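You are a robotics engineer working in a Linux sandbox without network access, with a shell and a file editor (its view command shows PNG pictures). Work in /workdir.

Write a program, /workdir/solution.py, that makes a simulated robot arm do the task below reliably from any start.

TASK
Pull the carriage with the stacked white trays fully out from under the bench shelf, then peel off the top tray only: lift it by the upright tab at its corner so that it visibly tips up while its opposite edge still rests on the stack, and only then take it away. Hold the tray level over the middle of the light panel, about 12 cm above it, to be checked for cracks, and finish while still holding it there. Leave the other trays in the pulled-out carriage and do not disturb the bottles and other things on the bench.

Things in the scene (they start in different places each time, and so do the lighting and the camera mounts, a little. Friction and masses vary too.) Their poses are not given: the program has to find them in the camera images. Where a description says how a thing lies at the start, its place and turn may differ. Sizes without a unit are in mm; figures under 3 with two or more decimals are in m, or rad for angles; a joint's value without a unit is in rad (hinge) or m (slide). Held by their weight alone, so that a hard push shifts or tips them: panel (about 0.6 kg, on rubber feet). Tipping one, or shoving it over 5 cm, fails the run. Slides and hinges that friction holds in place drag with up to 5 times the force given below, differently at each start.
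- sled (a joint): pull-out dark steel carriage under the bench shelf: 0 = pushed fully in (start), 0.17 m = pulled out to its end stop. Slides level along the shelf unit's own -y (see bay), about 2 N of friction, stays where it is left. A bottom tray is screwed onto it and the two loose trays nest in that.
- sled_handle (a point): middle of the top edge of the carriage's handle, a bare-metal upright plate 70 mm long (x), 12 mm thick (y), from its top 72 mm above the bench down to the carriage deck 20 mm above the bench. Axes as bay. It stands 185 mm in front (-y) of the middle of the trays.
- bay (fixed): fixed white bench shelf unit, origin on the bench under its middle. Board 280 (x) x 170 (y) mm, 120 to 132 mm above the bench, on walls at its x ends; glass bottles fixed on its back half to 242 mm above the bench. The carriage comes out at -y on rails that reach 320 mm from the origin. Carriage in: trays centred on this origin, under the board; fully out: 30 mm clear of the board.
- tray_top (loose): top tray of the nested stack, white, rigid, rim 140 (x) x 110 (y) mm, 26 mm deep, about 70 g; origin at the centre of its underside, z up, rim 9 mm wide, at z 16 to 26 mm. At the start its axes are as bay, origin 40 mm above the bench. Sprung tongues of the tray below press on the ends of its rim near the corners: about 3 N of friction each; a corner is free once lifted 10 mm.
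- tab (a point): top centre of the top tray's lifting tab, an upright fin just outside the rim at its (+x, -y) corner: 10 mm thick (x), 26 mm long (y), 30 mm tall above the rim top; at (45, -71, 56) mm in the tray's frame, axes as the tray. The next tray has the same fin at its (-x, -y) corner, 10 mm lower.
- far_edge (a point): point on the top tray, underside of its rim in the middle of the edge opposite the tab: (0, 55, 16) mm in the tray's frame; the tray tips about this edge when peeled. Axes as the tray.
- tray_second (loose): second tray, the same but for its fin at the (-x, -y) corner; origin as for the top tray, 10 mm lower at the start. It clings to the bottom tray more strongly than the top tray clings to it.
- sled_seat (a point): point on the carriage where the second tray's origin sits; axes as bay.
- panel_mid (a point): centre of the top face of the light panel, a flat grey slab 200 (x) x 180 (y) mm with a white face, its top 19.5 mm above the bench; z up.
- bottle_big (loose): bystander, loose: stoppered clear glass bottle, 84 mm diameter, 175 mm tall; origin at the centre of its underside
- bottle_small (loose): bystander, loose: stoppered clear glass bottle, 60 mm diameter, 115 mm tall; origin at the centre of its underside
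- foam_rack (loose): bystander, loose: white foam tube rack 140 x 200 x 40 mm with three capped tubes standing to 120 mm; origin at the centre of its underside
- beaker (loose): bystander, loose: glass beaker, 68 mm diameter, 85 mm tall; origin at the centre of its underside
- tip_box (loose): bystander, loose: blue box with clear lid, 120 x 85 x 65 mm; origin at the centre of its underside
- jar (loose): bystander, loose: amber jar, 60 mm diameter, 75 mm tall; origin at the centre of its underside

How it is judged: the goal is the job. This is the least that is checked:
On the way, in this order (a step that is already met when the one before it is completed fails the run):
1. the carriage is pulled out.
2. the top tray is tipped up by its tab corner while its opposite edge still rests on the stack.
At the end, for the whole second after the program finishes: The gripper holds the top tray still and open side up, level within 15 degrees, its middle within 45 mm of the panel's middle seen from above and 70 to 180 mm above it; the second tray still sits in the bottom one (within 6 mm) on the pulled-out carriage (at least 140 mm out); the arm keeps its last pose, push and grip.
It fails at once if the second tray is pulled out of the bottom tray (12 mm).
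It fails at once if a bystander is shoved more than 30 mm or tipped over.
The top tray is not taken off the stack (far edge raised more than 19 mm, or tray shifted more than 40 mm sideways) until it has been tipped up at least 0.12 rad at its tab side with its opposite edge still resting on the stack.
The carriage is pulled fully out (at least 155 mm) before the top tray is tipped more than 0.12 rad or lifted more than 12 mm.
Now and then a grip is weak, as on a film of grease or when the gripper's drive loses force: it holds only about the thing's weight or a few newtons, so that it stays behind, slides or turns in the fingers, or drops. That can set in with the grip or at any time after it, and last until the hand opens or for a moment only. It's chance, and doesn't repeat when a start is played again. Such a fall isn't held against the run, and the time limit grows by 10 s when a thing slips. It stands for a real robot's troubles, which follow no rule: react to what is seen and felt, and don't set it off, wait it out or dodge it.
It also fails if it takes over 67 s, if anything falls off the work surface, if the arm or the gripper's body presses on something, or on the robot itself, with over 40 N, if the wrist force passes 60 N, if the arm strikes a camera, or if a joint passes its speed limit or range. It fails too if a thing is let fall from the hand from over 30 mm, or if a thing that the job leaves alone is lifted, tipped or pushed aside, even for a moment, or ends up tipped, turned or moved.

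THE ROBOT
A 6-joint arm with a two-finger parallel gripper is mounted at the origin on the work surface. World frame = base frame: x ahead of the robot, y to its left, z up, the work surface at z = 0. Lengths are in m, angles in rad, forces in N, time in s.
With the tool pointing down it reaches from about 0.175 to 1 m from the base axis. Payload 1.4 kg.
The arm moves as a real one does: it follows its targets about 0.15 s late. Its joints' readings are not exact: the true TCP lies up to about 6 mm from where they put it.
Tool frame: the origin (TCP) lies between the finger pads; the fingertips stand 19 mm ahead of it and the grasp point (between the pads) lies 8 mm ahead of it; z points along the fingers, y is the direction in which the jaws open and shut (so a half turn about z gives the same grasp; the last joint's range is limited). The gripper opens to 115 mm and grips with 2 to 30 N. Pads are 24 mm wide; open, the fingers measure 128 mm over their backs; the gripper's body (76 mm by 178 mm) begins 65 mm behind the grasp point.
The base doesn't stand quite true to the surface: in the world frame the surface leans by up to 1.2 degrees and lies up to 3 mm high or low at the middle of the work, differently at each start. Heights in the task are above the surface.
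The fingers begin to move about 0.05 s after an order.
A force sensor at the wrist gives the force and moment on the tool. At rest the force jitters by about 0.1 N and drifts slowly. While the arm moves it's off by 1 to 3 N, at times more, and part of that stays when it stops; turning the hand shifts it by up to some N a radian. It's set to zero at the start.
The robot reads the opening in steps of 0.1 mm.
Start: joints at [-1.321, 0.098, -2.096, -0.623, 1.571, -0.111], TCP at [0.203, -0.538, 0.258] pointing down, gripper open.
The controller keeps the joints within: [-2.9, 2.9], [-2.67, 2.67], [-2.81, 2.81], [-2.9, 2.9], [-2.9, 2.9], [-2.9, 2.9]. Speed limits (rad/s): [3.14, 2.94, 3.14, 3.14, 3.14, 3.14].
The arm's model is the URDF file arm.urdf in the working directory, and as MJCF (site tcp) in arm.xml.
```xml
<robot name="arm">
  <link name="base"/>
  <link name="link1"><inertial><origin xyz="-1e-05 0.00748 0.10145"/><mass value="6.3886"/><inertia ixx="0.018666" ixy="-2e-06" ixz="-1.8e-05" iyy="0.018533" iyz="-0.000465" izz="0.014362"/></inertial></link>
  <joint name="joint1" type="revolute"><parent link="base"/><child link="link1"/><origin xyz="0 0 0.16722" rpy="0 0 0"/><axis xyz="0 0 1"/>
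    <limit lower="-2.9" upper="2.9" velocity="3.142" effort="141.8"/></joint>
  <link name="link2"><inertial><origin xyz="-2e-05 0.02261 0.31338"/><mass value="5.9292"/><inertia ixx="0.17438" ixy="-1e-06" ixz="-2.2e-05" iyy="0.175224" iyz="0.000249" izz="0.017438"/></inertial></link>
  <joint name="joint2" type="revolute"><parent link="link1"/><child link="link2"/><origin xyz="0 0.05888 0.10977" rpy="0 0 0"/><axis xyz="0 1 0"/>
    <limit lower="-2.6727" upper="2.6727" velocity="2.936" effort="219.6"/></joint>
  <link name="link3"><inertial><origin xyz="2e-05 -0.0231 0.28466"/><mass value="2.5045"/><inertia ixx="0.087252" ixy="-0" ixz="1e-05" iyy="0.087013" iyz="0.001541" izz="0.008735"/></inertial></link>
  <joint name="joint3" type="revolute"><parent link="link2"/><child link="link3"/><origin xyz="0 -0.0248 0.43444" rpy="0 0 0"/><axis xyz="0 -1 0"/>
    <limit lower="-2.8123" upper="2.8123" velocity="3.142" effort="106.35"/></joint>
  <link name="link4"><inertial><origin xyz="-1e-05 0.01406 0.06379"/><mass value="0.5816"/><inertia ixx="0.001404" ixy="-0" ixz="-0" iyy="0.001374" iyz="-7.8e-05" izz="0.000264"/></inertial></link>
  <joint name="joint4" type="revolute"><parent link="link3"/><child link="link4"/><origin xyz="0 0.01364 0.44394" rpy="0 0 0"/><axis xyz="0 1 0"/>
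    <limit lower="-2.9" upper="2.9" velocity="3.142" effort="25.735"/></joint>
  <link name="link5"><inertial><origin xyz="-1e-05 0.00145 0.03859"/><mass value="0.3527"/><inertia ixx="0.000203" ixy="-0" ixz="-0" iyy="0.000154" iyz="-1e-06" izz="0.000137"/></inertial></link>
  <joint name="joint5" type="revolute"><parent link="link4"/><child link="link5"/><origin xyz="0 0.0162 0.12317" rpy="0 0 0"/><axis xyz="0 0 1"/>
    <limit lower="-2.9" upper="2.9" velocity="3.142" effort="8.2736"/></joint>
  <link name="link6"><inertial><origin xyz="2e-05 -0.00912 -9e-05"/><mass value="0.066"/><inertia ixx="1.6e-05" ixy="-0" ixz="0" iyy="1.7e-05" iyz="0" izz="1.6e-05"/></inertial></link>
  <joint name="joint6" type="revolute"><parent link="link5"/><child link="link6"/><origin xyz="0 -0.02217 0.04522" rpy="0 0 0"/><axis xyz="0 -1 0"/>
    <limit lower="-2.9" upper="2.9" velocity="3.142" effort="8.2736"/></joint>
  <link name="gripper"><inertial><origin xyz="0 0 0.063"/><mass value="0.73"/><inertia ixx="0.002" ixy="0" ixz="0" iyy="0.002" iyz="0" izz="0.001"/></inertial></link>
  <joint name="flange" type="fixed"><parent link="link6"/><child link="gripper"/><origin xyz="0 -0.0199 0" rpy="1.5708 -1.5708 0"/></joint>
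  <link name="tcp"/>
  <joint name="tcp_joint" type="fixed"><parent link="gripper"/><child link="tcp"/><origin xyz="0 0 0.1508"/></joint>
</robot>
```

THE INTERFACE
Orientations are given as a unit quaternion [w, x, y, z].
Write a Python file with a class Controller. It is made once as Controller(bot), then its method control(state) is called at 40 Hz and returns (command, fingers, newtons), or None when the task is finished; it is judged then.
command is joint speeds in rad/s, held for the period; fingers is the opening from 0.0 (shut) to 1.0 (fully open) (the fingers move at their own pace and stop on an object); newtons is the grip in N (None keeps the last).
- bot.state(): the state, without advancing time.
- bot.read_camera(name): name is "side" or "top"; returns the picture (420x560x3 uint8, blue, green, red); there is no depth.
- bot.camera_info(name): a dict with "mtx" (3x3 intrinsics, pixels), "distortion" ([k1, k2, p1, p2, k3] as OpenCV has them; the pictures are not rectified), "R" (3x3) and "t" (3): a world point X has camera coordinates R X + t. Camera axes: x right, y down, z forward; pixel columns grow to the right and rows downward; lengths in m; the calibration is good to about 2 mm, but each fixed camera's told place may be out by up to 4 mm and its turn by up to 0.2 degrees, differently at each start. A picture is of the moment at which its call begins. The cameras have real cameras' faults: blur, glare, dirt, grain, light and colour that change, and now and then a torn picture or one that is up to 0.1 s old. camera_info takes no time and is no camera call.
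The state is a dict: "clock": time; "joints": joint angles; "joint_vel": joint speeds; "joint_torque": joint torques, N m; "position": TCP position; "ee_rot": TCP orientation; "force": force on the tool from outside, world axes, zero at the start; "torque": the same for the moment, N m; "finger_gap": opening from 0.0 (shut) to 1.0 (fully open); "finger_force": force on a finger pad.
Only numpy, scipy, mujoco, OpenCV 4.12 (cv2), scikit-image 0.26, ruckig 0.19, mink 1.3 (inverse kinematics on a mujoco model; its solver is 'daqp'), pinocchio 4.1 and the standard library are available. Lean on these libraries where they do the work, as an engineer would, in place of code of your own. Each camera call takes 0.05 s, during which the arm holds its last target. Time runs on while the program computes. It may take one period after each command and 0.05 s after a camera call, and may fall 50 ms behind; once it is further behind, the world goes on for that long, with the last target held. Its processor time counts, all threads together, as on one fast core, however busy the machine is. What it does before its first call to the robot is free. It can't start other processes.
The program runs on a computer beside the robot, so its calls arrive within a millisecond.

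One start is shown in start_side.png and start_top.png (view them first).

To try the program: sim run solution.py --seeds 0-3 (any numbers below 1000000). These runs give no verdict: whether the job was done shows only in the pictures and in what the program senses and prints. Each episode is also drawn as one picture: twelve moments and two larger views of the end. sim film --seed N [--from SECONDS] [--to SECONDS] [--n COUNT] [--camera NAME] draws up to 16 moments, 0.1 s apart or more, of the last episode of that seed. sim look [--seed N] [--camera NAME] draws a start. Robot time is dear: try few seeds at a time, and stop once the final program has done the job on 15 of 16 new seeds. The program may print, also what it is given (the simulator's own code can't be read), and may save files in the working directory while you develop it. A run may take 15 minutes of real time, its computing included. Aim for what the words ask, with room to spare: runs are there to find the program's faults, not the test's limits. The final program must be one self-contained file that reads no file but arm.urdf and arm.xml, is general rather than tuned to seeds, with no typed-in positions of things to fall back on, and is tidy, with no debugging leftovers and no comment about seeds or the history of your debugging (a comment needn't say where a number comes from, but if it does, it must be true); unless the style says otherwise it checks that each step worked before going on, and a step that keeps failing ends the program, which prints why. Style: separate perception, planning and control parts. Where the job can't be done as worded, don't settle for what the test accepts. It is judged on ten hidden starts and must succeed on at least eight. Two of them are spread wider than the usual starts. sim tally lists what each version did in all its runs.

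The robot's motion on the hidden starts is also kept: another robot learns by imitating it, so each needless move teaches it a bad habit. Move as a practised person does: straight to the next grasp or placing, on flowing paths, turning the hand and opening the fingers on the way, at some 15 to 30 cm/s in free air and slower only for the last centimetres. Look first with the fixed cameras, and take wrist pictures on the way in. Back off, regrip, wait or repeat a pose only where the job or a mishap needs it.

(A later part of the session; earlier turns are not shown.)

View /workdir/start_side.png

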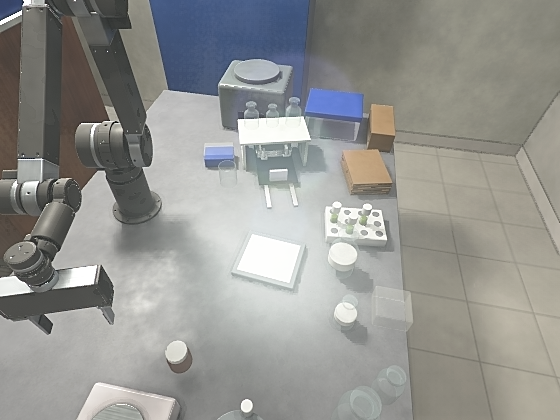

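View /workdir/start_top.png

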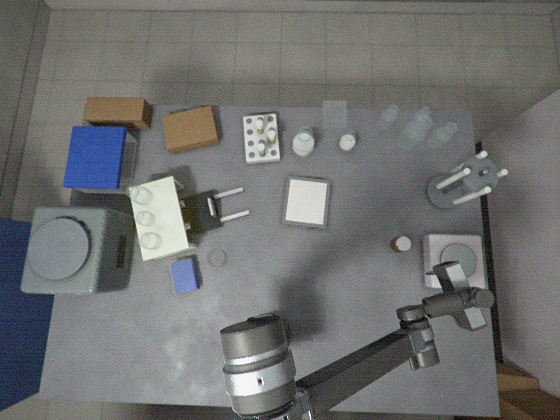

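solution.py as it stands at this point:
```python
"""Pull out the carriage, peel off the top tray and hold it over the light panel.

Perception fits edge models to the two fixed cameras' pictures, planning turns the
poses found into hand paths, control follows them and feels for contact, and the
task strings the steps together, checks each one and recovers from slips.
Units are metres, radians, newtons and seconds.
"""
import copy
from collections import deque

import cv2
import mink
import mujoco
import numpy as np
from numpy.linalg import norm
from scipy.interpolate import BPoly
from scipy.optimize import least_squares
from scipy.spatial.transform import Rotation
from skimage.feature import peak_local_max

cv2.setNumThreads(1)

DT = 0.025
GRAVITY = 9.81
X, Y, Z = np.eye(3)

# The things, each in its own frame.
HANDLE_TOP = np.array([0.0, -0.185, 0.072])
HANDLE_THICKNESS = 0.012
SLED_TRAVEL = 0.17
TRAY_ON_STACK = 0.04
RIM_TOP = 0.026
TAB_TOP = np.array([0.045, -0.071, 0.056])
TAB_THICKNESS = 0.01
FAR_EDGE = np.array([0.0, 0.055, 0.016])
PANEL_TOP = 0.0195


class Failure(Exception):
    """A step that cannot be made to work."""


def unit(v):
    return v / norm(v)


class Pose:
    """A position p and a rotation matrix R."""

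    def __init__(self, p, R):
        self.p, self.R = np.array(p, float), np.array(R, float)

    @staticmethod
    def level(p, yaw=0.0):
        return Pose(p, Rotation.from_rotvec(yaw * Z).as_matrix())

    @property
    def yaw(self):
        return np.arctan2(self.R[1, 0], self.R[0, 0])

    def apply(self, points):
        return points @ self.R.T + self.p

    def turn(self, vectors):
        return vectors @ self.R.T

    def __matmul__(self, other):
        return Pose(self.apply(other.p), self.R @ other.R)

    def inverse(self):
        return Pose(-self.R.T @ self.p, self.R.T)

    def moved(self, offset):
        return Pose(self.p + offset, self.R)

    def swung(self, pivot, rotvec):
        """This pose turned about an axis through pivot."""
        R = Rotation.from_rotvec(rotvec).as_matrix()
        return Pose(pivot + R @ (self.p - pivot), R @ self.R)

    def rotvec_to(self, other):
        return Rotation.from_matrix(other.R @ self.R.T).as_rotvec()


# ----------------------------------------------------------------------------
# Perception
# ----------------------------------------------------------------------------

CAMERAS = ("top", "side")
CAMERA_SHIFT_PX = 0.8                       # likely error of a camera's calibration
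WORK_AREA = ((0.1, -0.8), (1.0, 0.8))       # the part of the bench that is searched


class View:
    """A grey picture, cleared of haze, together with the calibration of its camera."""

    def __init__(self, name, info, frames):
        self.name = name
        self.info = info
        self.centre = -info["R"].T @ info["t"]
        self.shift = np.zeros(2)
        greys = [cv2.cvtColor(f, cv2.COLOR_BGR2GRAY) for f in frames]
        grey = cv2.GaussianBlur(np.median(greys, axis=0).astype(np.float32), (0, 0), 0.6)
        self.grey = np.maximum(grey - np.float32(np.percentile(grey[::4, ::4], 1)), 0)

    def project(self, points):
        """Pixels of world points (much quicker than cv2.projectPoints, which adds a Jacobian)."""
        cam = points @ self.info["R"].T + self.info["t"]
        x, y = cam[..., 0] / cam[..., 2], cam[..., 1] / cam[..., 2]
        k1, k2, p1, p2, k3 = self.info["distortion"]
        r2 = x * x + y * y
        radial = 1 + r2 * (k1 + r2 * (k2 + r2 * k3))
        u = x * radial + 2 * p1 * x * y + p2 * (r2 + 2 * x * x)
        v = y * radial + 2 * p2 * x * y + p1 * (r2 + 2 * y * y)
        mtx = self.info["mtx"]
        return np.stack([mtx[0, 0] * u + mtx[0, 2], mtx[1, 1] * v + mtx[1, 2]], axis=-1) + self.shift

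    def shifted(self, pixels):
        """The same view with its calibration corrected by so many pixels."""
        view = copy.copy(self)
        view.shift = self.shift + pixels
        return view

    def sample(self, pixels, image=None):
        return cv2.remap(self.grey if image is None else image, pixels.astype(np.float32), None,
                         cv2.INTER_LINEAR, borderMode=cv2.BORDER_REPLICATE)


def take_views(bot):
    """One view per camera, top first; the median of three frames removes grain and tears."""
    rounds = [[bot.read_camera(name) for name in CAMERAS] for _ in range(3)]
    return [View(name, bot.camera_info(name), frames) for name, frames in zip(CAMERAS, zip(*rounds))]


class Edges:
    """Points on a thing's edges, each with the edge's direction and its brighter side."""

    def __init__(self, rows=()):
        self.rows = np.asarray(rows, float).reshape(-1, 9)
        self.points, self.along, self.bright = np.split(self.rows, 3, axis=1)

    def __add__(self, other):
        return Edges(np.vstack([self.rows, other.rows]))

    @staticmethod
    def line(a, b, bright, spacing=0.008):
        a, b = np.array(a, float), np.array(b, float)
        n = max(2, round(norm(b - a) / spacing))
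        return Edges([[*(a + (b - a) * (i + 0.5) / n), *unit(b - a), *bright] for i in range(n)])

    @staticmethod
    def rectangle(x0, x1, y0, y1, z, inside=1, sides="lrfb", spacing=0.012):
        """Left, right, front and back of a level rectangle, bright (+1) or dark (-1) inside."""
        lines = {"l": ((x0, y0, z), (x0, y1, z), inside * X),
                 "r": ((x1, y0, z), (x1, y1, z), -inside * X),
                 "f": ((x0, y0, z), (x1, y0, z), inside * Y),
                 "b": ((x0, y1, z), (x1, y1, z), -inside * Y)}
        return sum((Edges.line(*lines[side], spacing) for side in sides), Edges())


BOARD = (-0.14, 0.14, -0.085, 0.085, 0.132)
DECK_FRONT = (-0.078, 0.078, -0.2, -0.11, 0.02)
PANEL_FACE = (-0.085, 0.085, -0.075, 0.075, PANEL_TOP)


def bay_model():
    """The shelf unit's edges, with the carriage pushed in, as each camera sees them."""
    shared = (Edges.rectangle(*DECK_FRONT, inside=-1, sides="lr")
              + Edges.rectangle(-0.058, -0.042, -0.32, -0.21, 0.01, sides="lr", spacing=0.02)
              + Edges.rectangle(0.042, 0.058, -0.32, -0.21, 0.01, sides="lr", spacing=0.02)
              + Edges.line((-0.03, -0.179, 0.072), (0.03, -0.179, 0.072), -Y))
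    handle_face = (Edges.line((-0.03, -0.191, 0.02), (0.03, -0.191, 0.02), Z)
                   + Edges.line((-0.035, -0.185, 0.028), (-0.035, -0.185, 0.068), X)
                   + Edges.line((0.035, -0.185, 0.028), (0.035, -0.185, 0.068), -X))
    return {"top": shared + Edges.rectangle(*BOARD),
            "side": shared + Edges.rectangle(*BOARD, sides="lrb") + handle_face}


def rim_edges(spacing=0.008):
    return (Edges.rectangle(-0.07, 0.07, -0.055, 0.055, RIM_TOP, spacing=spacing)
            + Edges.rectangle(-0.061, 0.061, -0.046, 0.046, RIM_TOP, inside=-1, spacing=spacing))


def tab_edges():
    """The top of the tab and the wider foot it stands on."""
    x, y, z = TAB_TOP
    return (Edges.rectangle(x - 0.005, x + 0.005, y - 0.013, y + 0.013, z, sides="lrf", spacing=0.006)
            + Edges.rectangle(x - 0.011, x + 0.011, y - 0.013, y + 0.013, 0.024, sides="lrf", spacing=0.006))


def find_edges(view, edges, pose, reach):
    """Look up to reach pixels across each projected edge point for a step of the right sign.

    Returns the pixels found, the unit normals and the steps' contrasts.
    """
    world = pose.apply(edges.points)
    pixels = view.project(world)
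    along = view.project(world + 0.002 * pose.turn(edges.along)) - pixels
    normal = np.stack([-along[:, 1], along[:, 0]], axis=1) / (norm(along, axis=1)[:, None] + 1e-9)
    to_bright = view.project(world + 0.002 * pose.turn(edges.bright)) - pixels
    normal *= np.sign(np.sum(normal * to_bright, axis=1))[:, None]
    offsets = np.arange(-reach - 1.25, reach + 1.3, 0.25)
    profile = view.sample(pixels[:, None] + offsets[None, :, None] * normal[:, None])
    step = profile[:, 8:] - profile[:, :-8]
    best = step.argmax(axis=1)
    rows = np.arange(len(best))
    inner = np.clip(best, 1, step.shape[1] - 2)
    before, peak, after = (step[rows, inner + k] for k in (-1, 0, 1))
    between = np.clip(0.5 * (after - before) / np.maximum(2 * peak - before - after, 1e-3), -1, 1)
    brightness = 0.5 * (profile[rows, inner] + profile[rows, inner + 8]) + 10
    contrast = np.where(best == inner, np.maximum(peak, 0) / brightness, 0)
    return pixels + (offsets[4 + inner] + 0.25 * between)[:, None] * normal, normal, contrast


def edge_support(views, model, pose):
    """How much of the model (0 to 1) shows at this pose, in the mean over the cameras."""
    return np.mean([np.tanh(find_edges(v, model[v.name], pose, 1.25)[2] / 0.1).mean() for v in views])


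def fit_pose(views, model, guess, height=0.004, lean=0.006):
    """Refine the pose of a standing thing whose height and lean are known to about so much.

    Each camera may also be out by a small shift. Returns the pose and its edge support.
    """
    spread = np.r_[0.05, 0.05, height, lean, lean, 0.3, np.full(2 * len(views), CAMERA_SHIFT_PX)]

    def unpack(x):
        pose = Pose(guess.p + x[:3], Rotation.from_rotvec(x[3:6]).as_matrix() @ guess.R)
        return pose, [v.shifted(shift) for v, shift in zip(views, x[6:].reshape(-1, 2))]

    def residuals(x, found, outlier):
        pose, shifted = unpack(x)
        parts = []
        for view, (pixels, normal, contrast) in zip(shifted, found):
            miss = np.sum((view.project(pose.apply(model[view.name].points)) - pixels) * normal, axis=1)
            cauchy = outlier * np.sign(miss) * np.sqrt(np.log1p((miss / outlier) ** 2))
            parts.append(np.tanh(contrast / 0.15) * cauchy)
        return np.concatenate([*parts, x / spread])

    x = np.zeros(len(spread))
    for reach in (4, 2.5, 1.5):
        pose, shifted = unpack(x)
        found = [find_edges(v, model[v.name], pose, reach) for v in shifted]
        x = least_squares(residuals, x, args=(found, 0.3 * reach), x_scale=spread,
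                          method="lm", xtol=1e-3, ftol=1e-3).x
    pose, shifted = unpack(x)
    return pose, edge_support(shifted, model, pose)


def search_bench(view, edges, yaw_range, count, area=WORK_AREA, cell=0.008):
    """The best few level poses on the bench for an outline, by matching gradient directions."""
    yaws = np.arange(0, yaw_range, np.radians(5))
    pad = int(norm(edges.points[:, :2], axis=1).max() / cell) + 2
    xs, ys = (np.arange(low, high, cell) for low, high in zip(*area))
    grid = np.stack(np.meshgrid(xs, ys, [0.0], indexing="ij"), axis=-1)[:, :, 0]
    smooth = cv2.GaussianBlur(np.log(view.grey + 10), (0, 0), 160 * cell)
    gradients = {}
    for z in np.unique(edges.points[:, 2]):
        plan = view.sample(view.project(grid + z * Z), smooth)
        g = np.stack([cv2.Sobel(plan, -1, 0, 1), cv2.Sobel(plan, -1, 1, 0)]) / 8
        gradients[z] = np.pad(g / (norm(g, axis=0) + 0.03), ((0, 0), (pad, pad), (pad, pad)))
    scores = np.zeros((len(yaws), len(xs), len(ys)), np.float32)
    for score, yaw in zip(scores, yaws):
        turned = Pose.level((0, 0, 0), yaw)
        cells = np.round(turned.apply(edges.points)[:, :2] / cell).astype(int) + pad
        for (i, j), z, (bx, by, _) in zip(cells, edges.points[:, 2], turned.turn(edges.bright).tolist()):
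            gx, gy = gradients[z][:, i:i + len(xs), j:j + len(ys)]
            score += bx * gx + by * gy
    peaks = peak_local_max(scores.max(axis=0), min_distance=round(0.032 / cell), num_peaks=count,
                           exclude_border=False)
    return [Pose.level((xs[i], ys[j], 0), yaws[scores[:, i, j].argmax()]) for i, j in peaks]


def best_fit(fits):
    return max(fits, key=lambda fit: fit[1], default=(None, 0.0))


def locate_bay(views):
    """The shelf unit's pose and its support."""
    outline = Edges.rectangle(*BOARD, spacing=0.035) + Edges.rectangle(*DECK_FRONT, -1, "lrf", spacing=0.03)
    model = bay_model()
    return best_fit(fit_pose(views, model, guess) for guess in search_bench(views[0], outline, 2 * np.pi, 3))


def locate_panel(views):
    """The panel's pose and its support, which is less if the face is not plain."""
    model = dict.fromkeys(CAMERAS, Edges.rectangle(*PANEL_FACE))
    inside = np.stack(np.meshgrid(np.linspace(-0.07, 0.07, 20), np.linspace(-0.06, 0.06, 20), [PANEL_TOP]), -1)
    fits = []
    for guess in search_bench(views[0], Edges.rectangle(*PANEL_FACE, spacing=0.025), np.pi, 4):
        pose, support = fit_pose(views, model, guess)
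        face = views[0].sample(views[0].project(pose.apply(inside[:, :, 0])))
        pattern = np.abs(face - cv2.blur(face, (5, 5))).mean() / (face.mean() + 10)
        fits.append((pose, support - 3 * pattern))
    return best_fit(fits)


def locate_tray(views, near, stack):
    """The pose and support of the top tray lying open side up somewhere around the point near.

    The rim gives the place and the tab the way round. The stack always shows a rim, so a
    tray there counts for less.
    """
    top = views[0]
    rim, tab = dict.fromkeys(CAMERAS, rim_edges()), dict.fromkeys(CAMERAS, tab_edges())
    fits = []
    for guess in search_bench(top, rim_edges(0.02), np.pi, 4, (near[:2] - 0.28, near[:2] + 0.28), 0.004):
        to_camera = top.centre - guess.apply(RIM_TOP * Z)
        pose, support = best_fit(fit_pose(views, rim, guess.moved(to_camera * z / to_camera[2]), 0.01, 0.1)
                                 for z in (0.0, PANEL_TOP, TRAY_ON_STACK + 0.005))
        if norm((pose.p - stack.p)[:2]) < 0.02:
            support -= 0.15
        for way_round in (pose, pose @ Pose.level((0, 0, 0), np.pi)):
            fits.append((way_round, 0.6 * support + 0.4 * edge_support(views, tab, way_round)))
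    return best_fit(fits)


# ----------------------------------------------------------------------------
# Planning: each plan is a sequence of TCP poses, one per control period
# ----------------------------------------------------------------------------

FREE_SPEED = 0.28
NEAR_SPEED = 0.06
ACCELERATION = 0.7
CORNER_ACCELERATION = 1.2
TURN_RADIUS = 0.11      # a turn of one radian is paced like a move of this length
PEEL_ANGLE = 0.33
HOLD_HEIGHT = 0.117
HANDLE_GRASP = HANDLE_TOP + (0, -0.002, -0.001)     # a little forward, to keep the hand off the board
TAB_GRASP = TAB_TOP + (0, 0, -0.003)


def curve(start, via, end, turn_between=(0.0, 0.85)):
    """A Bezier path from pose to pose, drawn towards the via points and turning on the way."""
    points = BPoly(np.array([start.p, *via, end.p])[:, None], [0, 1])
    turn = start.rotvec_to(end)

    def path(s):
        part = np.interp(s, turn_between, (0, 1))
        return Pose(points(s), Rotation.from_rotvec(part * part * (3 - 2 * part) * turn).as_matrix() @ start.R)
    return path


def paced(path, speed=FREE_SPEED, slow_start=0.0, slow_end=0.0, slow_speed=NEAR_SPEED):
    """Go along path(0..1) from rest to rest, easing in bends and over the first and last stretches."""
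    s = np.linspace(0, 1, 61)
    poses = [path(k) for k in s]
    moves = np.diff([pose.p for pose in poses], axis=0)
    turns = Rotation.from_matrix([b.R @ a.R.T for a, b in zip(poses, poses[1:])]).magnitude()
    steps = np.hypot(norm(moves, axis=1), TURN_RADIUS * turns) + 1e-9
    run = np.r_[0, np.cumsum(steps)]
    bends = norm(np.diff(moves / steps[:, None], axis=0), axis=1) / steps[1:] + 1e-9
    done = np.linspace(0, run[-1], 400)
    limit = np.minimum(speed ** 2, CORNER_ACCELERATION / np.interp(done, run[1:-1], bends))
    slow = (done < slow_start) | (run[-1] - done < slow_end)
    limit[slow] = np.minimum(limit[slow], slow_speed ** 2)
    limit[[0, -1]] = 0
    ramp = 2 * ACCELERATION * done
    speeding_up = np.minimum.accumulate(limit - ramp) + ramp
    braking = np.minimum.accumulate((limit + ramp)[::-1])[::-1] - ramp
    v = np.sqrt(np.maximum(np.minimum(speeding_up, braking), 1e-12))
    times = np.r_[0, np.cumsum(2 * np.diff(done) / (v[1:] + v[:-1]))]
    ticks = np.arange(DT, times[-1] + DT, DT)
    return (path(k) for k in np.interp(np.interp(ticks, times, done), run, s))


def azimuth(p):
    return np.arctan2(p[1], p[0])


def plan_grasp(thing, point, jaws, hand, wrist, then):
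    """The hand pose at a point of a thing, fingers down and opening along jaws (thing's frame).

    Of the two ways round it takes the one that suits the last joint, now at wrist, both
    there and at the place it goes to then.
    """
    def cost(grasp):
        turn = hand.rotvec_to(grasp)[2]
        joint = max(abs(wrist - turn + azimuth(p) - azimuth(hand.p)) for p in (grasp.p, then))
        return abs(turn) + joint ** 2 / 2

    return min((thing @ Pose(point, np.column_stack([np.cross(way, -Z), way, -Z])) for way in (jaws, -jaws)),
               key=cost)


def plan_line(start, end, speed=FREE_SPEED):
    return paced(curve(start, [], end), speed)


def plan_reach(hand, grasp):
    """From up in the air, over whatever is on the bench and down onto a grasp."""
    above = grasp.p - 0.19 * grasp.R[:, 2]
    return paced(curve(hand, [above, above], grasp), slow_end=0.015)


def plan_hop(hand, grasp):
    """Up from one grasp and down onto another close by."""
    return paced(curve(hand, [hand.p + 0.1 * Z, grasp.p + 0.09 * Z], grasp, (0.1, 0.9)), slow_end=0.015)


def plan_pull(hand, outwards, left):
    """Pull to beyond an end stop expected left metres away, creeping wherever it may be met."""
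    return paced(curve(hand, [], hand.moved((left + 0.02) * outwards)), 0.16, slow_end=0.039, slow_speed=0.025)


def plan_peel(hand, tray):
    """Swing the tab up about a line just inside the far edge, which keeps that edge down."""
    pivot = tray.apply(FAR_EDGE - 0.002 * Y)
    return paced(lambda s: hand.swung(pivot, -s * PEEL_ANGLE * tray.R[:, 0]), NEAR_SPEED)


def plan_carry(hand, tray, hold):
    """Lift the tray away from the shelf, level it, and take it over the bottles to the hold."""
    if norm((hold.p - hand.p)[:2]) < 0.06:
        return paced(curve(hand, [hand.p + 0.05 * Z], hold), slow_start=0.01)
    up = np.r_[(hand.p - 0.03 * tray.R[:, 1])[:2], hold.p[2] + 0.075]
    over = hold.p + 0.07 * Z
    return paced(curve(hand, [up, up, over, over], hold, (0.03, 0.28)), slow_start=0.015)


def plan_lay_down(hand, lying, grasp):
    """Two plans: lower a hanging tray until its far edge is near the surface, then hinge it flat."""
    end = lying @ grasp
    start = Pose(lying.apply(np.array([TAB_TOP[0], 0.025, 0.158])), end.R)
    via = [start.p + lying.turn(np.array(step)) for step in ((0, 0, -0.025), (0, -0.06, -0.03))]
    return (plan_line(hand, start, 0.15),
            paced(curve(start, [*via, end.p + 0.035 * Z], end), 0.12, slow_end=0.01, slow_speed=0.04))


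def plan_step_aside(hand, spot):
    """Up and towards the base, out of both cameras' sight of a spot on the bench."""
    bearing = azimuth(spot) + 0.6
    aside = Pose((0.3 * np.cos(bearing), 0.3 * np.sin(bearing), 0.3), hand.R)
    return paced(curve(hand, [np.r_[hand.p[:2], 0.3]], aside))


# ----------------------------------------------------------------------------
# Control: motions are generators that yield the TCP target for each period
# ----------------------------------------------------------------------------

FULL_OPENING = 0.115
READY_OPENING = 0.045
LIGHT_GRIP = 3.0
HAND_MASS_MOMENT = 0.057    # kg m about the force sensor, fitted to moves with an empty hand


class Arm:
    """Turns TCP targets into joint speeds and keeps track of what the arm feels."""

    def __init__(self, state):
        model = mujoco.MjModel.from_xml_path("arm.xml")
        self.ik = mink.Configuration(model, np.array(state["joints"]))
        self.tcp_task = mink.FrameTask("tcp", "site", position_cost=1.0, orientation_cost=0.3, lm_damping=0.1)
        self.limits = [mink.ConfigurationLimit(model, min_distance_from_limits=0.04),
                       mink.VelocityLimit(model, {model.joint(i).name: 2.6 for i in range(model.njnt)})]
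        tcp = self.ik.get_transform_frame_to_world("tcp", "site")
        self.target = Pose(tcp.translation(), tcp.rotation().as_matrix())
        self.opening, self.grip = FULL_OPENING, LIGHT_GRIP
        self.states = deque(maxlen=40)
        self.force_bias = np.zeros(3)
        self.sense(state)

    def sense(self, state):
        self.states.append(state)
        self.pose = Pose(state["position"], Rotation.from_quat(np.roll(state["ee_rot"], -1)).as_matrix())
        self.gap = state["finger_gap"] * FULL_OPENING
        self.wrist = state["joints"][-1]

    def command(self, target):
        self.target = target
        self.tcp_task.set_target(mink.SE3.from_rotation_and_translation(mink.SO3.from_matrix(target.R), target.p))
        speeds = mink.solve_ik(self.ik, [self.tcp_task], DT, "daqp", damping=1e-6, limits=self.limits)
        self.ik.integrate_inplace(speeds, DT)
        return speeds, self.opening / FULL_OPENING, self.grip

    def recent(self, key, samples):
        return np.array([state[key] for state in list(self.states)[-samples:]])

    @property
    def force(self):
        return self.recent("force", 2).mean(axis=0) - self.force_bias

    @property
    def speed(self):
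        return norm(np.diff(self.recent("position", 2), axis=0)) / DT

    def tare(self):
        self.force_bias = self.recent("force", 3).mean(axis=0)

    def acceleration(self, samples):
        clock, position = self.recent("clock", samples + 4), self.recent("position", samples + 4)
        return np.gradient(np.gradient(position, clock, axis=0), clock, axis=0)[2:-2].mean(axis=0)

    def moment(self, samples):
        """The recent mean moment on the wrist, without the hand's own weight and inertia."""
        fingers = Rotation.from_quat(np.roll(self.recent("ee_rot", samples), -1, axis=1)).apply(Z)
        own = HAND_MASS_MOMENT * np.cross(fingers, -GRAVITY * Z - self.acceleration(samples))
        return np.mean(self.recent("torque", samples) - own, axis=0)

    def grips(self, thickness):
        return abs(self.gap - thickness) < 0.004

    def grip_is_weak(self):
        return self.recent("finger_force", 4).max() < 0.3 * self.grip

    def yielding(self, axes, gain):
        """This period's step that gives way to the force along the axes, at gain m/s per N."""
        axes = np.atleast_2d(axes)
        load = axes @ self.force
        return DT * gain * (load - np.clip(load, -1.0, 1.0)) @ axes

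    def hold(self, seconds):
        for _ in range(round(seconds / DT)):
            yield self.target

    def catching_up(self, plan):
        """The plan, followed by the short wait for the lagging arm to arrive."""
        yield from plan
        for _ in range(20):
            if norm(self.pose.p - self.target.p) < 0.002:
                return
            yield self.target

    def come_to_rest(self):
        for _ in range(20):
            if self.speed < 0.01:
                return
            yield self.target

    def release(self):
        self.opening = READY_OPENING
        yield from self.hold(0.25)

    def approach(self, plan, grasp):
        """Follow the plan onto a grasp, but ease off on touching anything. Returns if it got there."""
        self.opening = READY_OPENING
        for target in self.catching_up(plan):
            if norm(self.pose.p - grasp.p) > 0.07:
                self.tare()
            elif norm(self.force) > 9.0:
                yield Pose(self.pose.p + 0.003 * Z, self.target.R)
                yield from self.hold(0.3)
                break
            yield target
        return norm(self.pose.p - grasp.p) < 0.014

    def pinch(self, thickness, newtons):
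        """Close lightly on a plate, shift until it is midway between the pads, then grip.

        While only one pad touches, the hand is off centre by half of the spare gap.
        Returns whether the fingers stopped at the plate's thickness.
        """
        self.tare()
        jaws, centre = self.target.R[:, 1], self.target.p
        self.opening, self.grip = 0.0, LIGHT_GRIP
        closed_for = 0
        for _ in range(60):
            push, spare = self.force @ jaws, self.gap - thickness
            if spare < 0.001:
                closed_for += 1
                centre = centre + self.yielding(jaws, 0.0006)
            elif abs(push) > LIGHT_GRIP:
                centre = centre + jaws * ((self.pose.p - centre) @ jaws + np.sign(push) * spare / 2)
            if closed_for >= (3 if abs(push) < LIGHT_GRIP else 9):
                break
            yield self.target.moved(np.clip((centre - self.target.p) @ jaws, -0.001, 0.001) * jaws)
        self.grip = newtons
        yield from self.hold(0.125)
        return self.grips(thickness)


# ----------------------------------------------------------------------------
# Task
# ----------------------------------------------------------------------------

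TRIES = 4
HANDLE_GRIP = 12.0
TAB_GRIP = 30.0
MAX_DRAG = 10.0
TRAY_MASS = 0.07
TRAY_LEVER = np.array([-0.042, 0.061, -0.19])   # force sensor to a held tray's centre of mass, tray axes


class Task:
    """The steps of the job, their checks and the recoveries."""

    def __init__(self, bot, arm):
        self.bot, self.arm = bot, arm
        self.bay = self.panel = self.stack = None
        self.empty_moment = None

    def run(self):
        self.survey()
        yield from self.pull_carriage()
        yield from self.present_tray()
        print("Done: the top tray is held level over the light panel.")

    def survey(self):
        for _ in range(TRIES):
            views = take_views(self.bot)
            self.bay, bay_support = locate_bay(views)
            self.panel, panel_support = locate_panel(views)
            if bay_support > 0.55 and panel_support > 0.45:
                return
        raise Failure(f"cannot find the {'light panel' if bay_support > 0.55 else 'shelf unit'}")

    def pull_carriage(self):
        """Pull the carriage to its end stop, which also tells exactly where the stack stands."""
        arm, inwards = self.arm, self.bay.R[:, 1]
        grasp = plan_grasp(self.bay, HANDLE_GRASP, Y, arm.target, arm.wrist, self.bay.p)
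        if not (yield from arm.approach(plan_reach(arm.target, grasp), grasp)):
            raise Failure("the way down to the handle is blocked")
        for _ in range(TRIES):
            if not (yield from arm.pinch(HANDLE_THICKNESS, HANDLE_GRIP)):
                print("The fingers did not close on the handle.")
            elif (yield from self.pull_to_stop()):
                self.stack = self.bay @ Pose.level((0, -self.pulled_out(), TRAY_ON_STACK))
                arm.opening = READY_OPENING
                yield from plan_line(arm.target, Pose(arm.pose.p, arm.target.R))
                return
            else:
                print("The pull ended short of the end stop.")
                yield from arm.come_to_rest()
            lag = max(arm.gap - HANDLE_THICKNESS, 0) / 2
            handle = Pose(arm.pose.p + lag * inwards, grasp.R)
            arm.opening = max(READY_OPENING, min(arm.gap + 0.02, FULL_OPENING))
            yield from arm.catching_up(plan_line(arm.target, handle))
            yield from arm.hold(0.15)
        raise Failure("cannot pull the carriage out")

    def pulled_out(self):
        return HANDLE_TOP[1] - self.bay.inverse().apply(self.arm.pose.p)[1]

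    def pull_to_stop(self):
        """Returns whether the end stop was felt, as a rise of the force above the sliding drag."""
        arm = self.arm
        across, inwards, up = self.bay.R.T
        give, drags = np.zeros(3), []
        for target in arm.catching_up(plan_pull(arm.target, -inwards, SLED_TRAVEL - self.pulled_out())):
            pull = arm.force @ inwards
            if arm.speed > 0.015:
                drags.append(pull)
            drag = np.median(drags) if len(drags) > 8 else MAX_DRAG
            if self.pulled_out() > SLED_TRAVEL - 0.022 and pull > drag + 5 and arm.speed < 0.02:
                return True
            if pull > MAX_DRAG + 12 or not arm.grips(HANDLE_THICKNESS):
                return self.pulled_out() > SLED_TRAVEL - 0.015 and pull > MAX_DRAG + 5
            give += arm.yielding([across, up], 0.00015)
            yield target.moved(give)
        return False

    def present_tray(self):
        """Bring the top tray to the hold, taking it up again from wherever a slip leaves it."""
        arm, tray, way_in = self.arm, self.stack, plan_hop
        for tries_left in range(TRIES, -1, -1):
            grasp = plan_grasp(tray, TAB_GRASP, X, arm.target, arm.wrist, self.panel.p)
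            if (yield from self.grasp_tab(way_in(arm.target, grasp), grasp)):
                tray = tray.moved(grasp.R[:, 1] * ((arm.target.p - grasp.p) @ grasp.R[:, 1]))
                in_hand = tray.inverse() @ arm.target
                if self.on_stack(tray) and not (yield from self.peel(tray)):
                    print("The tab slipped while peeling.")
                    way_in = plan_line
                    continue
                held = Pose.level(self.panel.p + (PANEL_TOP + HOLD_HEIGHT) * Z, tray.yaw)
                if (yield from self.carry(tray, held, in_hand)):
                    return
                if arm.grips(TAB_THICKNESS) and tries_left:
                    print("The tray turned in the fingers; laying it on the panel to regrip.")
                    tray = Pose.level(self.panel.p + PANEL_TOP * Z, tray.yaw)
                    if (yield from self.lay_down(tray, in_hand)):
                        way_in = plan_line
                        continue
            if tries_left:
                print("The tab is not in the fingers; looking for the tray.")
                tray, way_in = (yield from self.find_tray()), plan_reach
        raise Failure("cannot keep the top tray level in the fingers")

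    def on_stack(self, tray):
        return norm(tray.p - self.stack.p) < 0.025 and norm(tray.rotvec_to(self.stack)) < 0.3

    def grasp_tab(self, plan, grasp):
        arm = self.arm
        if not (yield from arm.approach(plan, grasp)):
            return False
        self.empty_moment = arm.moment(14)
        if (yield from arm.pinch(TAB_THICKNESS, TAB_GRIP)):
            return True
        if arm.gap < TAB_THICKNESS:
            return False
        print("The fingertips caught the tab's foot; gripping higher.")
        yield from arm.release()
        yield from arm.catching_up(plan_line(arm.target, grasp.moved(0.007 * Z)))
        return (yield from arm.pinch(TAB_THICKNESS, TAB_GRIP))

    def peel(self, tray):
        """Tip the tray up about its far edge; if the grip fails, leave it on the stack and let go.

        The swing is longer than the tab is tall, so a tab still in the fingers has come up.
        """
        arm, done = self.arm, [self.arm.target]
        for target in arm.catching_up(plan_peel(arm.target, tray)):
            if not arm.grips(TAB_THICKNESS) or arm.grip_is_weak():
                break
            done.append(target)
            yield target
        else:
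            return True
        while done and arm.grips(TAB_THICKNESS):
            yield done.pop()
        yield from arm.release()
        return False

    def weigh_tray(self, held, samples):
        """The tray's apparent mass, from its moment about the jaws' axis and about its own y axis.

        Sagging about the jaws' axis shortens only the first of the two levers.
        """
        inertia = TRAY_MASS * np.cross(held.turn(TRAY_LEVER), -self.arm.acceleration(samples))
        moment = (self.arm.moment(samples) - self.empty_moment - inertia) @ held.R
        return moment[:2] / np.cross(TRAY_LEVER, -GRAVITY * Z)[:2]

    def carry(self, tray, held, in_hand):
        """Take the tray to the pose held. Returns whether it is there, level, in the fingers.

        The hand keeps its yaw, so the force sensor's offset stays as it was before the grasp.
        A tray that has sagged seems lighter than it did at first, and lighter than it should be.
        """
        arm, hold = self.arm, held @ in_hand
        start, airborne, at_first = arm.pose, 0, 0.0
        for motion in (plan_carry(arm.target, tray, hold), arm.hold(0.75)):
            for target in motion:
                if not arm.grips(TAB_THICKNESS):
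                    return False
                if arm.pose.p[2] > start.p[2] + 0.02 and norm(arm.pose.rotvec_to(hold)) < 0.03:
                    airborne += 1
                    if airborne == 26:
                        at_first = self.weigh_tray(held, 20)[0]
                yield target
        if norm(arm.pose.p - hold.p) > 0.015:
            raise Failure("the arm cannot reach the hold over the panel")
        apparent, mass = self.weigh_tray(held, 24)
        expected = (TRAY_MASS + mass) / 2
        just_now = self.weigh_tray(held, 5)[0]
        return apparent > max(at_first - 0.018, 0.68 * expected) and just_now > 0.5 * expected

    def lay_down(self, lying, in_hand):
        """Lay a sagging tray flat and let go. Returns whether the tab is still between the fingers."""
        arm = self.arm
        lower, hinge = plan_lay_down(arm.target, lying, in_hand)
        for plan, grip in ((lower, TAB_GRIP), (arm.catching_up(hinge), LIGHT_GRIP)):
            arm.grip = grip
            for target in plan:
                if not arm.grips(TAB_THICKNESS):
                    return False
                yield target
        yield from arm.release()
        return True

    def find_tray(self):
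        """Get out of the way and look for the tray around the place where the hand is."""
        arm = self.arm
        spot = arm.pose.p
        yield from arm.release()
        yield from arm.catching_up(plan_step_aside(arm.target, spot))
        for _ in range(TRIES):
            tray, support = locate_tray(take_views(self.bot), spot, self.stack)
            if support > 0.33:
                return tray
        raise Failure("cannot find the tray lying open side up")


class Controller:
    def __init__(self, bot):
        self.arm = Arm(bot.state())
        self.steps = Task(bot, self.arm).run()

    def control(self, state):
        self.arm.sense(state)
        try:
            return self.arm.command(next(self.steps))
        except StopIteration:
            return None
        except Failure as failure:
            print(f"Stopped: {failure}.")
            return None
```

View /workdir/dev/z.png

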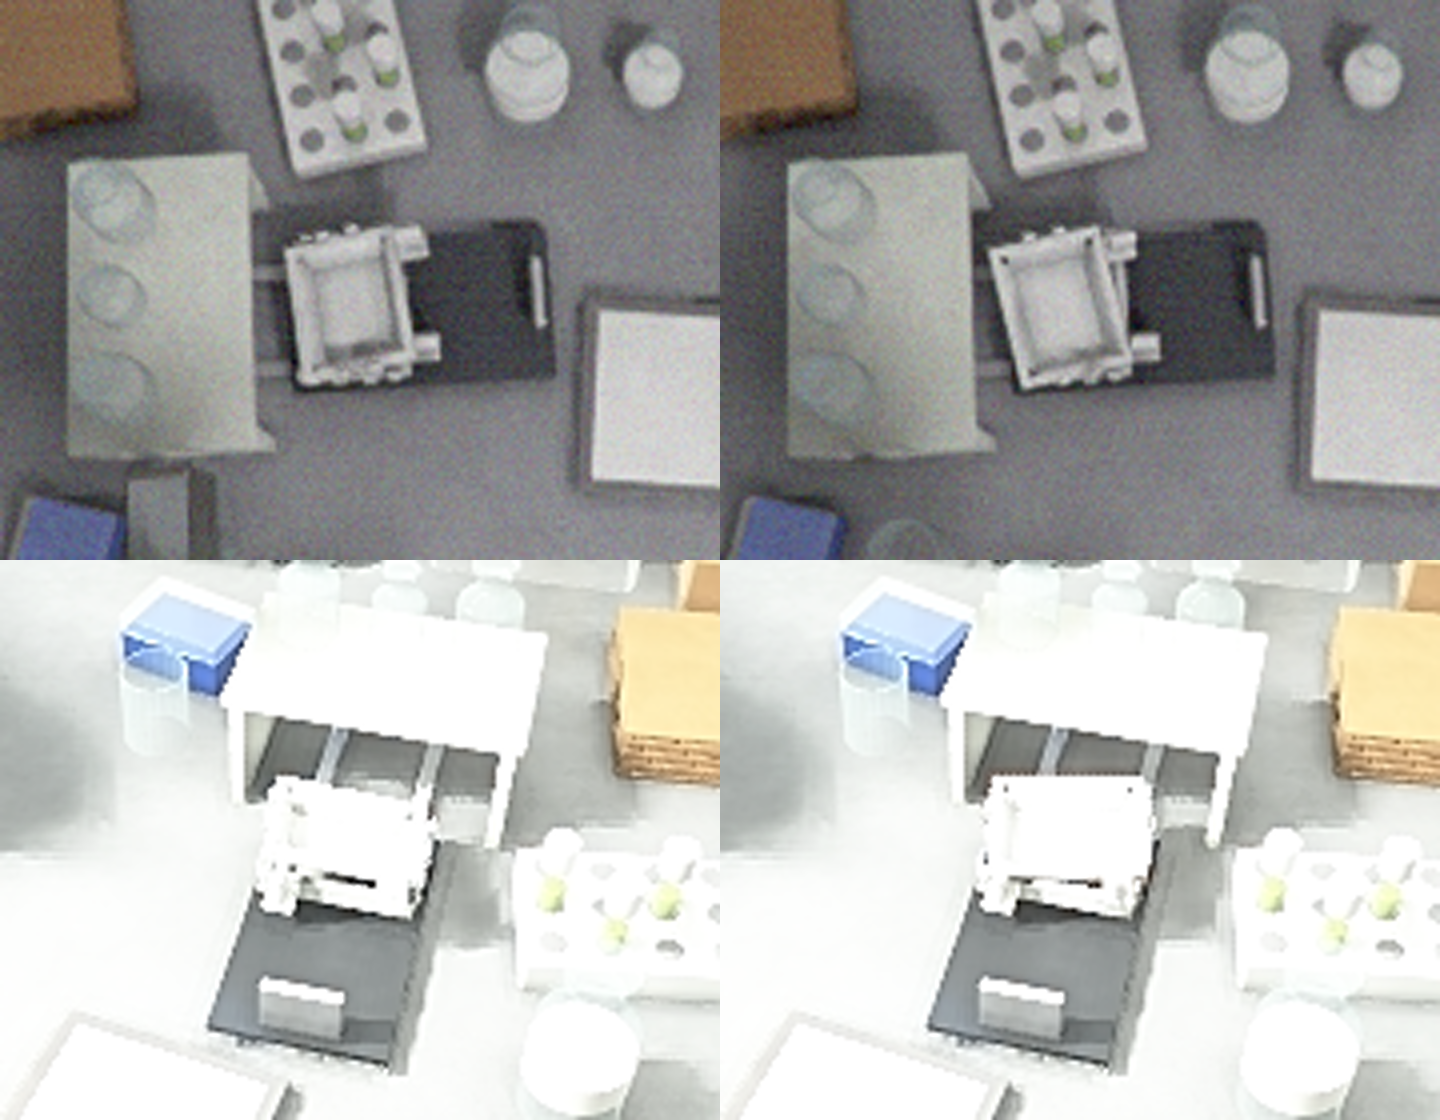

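```bash
cd /workdir; python3 - <<'E'
s=open('solution.py').read()
def rep(a,b):
    global s
    assert s.count(a)==1,a
    s=s.replace(a,b)
a=s.index("def locate_panel");b=s.index("# ------",a)
s=s[:a]+'''def locate_panel(views):
    """The panel's pose and its support, which is less if the face is not plain."""
    model = dict.fromkeys(CAMERAS, Edges.rectangle(*PANEL_FACE))
    fits = []
    for guess in search_bench(views[0], Edges.rectangle(*PANEL_FACE, spacing=0.025), np.pi, 4):
        pose, support = fit_pose(views, model, guess)
        face = views[0].patch(pose, 0.07, 0.06, PANEL_TOP)
        pattern = np.abs(face - cv2.blur(face, (5, 5))).mean() / (face.mean() + 10)
        fits.append((pose, support - 3 * pattern))
    return best_fit(fits)


def locate_tray(views, near, stack):
    """The pose and support of the top tray lying open side up somewhere around the point near.

    The rim gives the place, the tab gives the way round, and the floor must be white.
    The stack always shows a tray, so a find there counts for less.
    """
    top = views[0]
    rim, tab, both = (dict.fromkeys(CAMERAS, e) for e in (rim_edges(), tab_edges(), rim_edges() + tab_edges()))
    fits = []
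    for guess in search_bench(top, rim_edges(0.02), np.pi, 5, (near[:2] - 0.28, near[:2] + 0.28), 0.004):
        if top.patch(guess, 0.035, 0.025, 0.0).mean() < 0.85 * np.median(top.grey):
            continue
        to_camera = top.centre - guess.apply(RIM_TOP * Z)
        pose, _ = best_fit(fit_pose(views, rim, guess.moved(to_camera * z / to_camera[2]), 0.01, 0.1)
                           for z in (0.0, PANEL_TOP, TRAY_ON_STACK + 0.005))
        pose = max(pose, pose @ Pose.level((0, 0, 0), np.pi), key=lambda way: edge_support(views, tab, way))
        pose, support = fit_pose(views, both, pose, 0.01, 0.1)
        weight = 0.8 if norm((pose.p - stack.p)[:2]) < 0.02 else 1.0
        fits.append((pose, weight * (0.7 * support + 0.3 * edge_support(views, tab, pose))))
    return best_fit(fits)


'''+s[b:]
rep('''cv2.INTER_LINEAR, borderMode=cv2.BORDER_REPLICATE)
''','''cv2.INTER_LINEAR, borderMode=cv2.BORDER_REPLICATE)

    def patch(self, pose, half_x, half_y, z):
        """The grey values on a level rectangle around the middle of a thing."""
        grid = np.meshgrid(np.linspace(-half_x, half_x, 20), np.linspace(-half_y, half_y, 20), [z])
        return self.sample(self.project(pose.apply(np.stack(grid, axis=-1)[:, :, 0])))
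''')
rep("self.empty_moment = arm.moment(14)","self.empty_moment = yield from arm.empty_hand_moment()")
rep('''    def grips(self''','''    def empty_hand_moment(self, samples=14):
        """The moment over a stretch with nothing in the fingers; waits only if they have just let go."""
        for _ in range(samples + 4):
            if self.recent("finger_gap", samples).min() * FULL_OPENING > 0.02:
                break
            yield self.target
        return self.moment(samples)

    def grips(self''')
rep("if support > 0.33:","if support > 0.3:")
open('solution.py','w').write(s)
E
cat > dev/t8.py <<'E'
import pickle,time,sys,glob
sys.path.insert(0,'.')
import solution as S
from solution import *
np.set_printoptions(suppress=True,precision=3,linewidth=200)
ob=S.best_fit;L=[]
def bf(f):
    f=list(f);L.append(np.array(sorted([x[1] for x in f],reverse=True)));return ob(f)
S.best_fit=bf;tiles=[]
for n in['dev/data/x03.pkl','dev/data/x04.pkl']+sorted(glob.glob('dev/data/y*')):
    d=pickle.load(open(n,'rb'))
    for ph,t,p,R,fr in d['pics'][1:]:
        if ph not in('free','look'):continue
        k=[l for l in d["log"] if l[1]["clock"]<t];near=[l for l in k if l[1]['finger_gap']<.12][-1][2]
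        V=[View(c,d['info'][c],fr[c]) for c in CAMERAS];t0=time.time();P,s=locate_tray(V,near,Pose(*d['bay'])@Pose.level((0,-.167,.04)))
        print(n,'%.1fs'%(time.time()-t0),P.p,Rotation.from_matrix(P.R).as_euler('xyz'),L[-1],'floor %.2f'%(V[0].patch(P,.035,.025,0).mean()/np.median(V[0].grey)))
        col=[]
        for v in V:
            c=v.project(P.p).astype(int)-40
            im=cv2.resize(v.grey[c[1]:c[1]+80,c[0]:c[0]+80].astype('u1'),(280,280),interpolation=cv2.INTER_CUBIC);im=cv2.cvtColor(im,cv2.COLOR_GRAY2BGR)
            for q in v.project(P.apply((rim_edges()+tab_edges()).points)): cv2.circle(im,tuple(((q-c+.5)*3.5-.5).round().astype(int)),1,(0,0,255),-1)
            col.append(im)
        tiles.append(np.vstack(col))
cv2.imwrite('dev/z.png',np.hstack(tiles[-8:]))
E
OMP_NUM_THREADS=1 python3 dev/t8.py
```

View /workdir/dev/z.png

```text
dev/data/x03.pkl 3.2s [ 0.428 -0.313  0.02 ] [ 0.006 -0.019 -0.007] [0.724 0.379 0.286 0.249 0.21 ] floor 2.29
dev/data/x03.pkl 2.7s [ 0.467 -0.132  0.001] [ 0.04  -0.008  0.514] [0.868 0.4   0.388 0.281 0.249] floor 2.16
dev/data/x04.pkl 1.5s [ 0.393 -0.347  0.015] [ 0.083  0.013 -0.493] [0.515 0.197 0.155 0.135] floor 1.73
dev/data/x04.pkl 1.9s [ 0.392 -0.191 -0.003] [0.012 0.004 0.244] [0.626 0.332 0.284 0.26  0.237] floor 1.74
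dev/data/y4358_3753.pkl 2.2s [ 0.536 -0.172  0.002] [-0.011  0.003 -0.037] [0.792 0.334 0.331 0.324 0.29 ] floor 2.22
dev/data/y5440_2372.pkl 2.0s [0.524 0.065 0.052] [-0.03   0.131  0.072] [0.397 0.297 0.28 ] floor 2.07
dev/data/y5440_2372.pkl 3.1s [0.526 0.079 0.052] [ 0.198 -0.04   0.16 ] [0.487 0.415 0.344 0.318 0.286] floor 2.40
dev/data/y5890_3014.pkl 3.0s [ 0.465 -0.442 -0.003] [ 0.046 -0.013 -0.2  ] [0.893 0.299 0.255 0.252 0.221] floor 1.87
```

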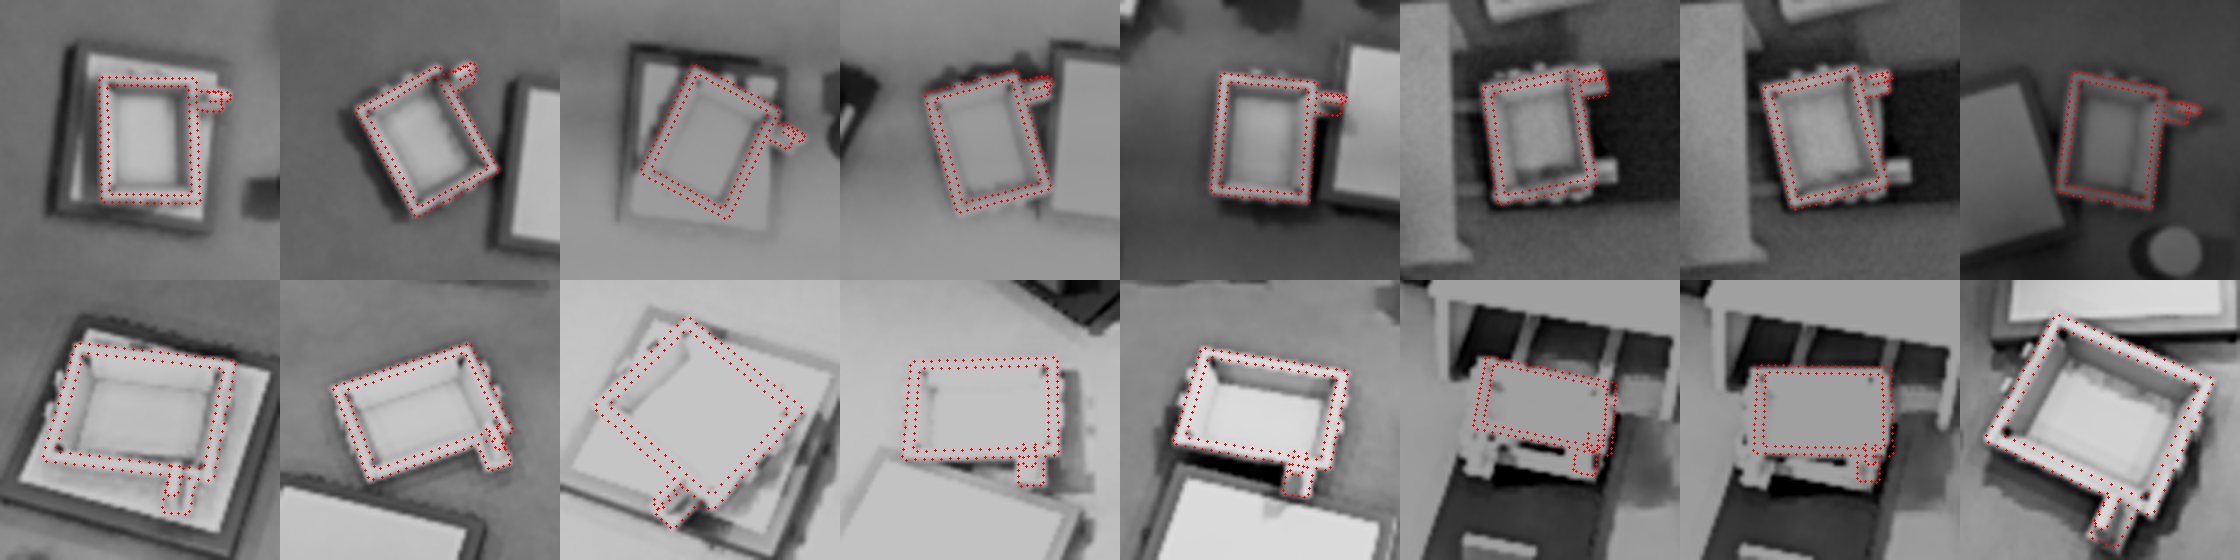

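```bash
cd /workdir; python3 - <<'E'
s=open('solution.py').read()
def rep(a,b):
    global s
    assert s.count(a)==1,a
    s=s.replace(a,b)
rep("< 0.85 * np.median(top.grey)","< np.median(top.grey)")
a=s.index("    def approach(");b=s.index("    def pinch(")
s=s[:a]+'''    def approach(self, plan, grasp):
        """Follow the plan onto a grasp; after a touch, go on once more slowly. Returns if it got there."""
        self.opening = READY_OPENING
        for _ in range(2):
            for target in self.catching_up(plan):
                if norm(self.pose.p - grasp.p) > 0.07:
                    self.tare()
                elif norm(self.force) > 9.0:
                    yield Pose(self.pose.p + 0.003 * Z, self.target.R)
                    yield from self.hold(0.3)
                    break
                yield target
            if norm(self.pose.p - grasp.p) < 0.01:
                return True
            plan = plan_line(self.target, grasp, 0.03)
        return False

'''+s[b:]
open('solution.py','w').write(s)
E
sim run solution.py --seeds 100-107
```

```text
seed 100: ran (15.42 s, 0.27 s of it while the program computed)
  peaks (forces smoothed over 0.04 s; joint_speed as a share of its limit): {'wrist_N': 20.92, 'joint_speed': 0.76}
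  printed:
    Done: the top tray is held level over the light panel.
seed 101: ran (15.08 s, 0.26 s of it while the program computed)
  peaks (forces smoothed over 0.04 s; joint_speed as a share of its limit): {'wrist_N': 18.67, 'joint_speed': 0.76}
  printed:
    Done: the top tray is held level over the light panel.
seed 102: ran (16.26 s, 0.26 s of it while the program computed)
  peaks (forces smoothed over 0.04 s; joint_speed as a share of its limit): {'wrist_N': 25.19, 'joint_speed': 0.76}
  printed:
    Done: the top tray is held level over the light panel.
seed 103: ran (14.68 s, 0.23 s of it while the program computed)
  peaks (forces smoothed over 0.04 s; joint_speed as a share of its limit): {'wrist_N': 28.71, 'joint_speed': 0.77}
  printed:
    Done: the top tray is held level over the light panel.
seed 104: ran (14.81 s, 0.21 s of it while the program computed)
  peaks (forces smoothed over 0.04 s; joint_speed as a share of its limit): {'wrist_N': 22.36, 'joint_speed': 0.78}
  printed:
    Done: the top tray is held level over the light panel.
seed 105: ran (15.29 s, 0.24 s of it while the program computed)
  peaks (forces smoothed over 0.04 s; joint_speed as a share of its limit): {'wrist_N': 19.69, 'joint_speed': 0.62}
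  printed:
    Done: the top tray is held level over the light panel.
seed 106: ran (15.34 s, 0.47 s of it while the program computed)
  peaks (forces smoothed over 0.04 s; joint_speed as a share of its limit): {'wrist_N': 21.75, 'joint_speed': 0.78}
  printed:
    Done: the top tray is held level over the light panel.
seed 107: ran (15.08 s, 0.31 s of it while the program computed)
  peaks (forces smoothed over 0.04 s; joint_speed as a share of its limit): {'wrist_N': 15.22, 'joint_speed': 0.76}
  printed:
    Done: the top tray is held level over the light panel.
seed 100 drawn, picture: /workdir/pics/film_40_100.png
seed 101 drawn, picture: /workdir/pics/film_40_101.png
seed 102 drawn, picture: /workdir/pics/film_40_102.png
seed 103 drawn, picture: /workdir/pics/film_40_103.png
seed 104 drawn, picture: /workdir/pics/film_40_104.png
seed 105 drawn, picture: /workdir/pics/film_40_105.png
seed 106 drawn, picture: /workdir/pics/film_40_106.png
seed 107 drawn, picture: /workdir/pics/film_40_107.png
8 run
```

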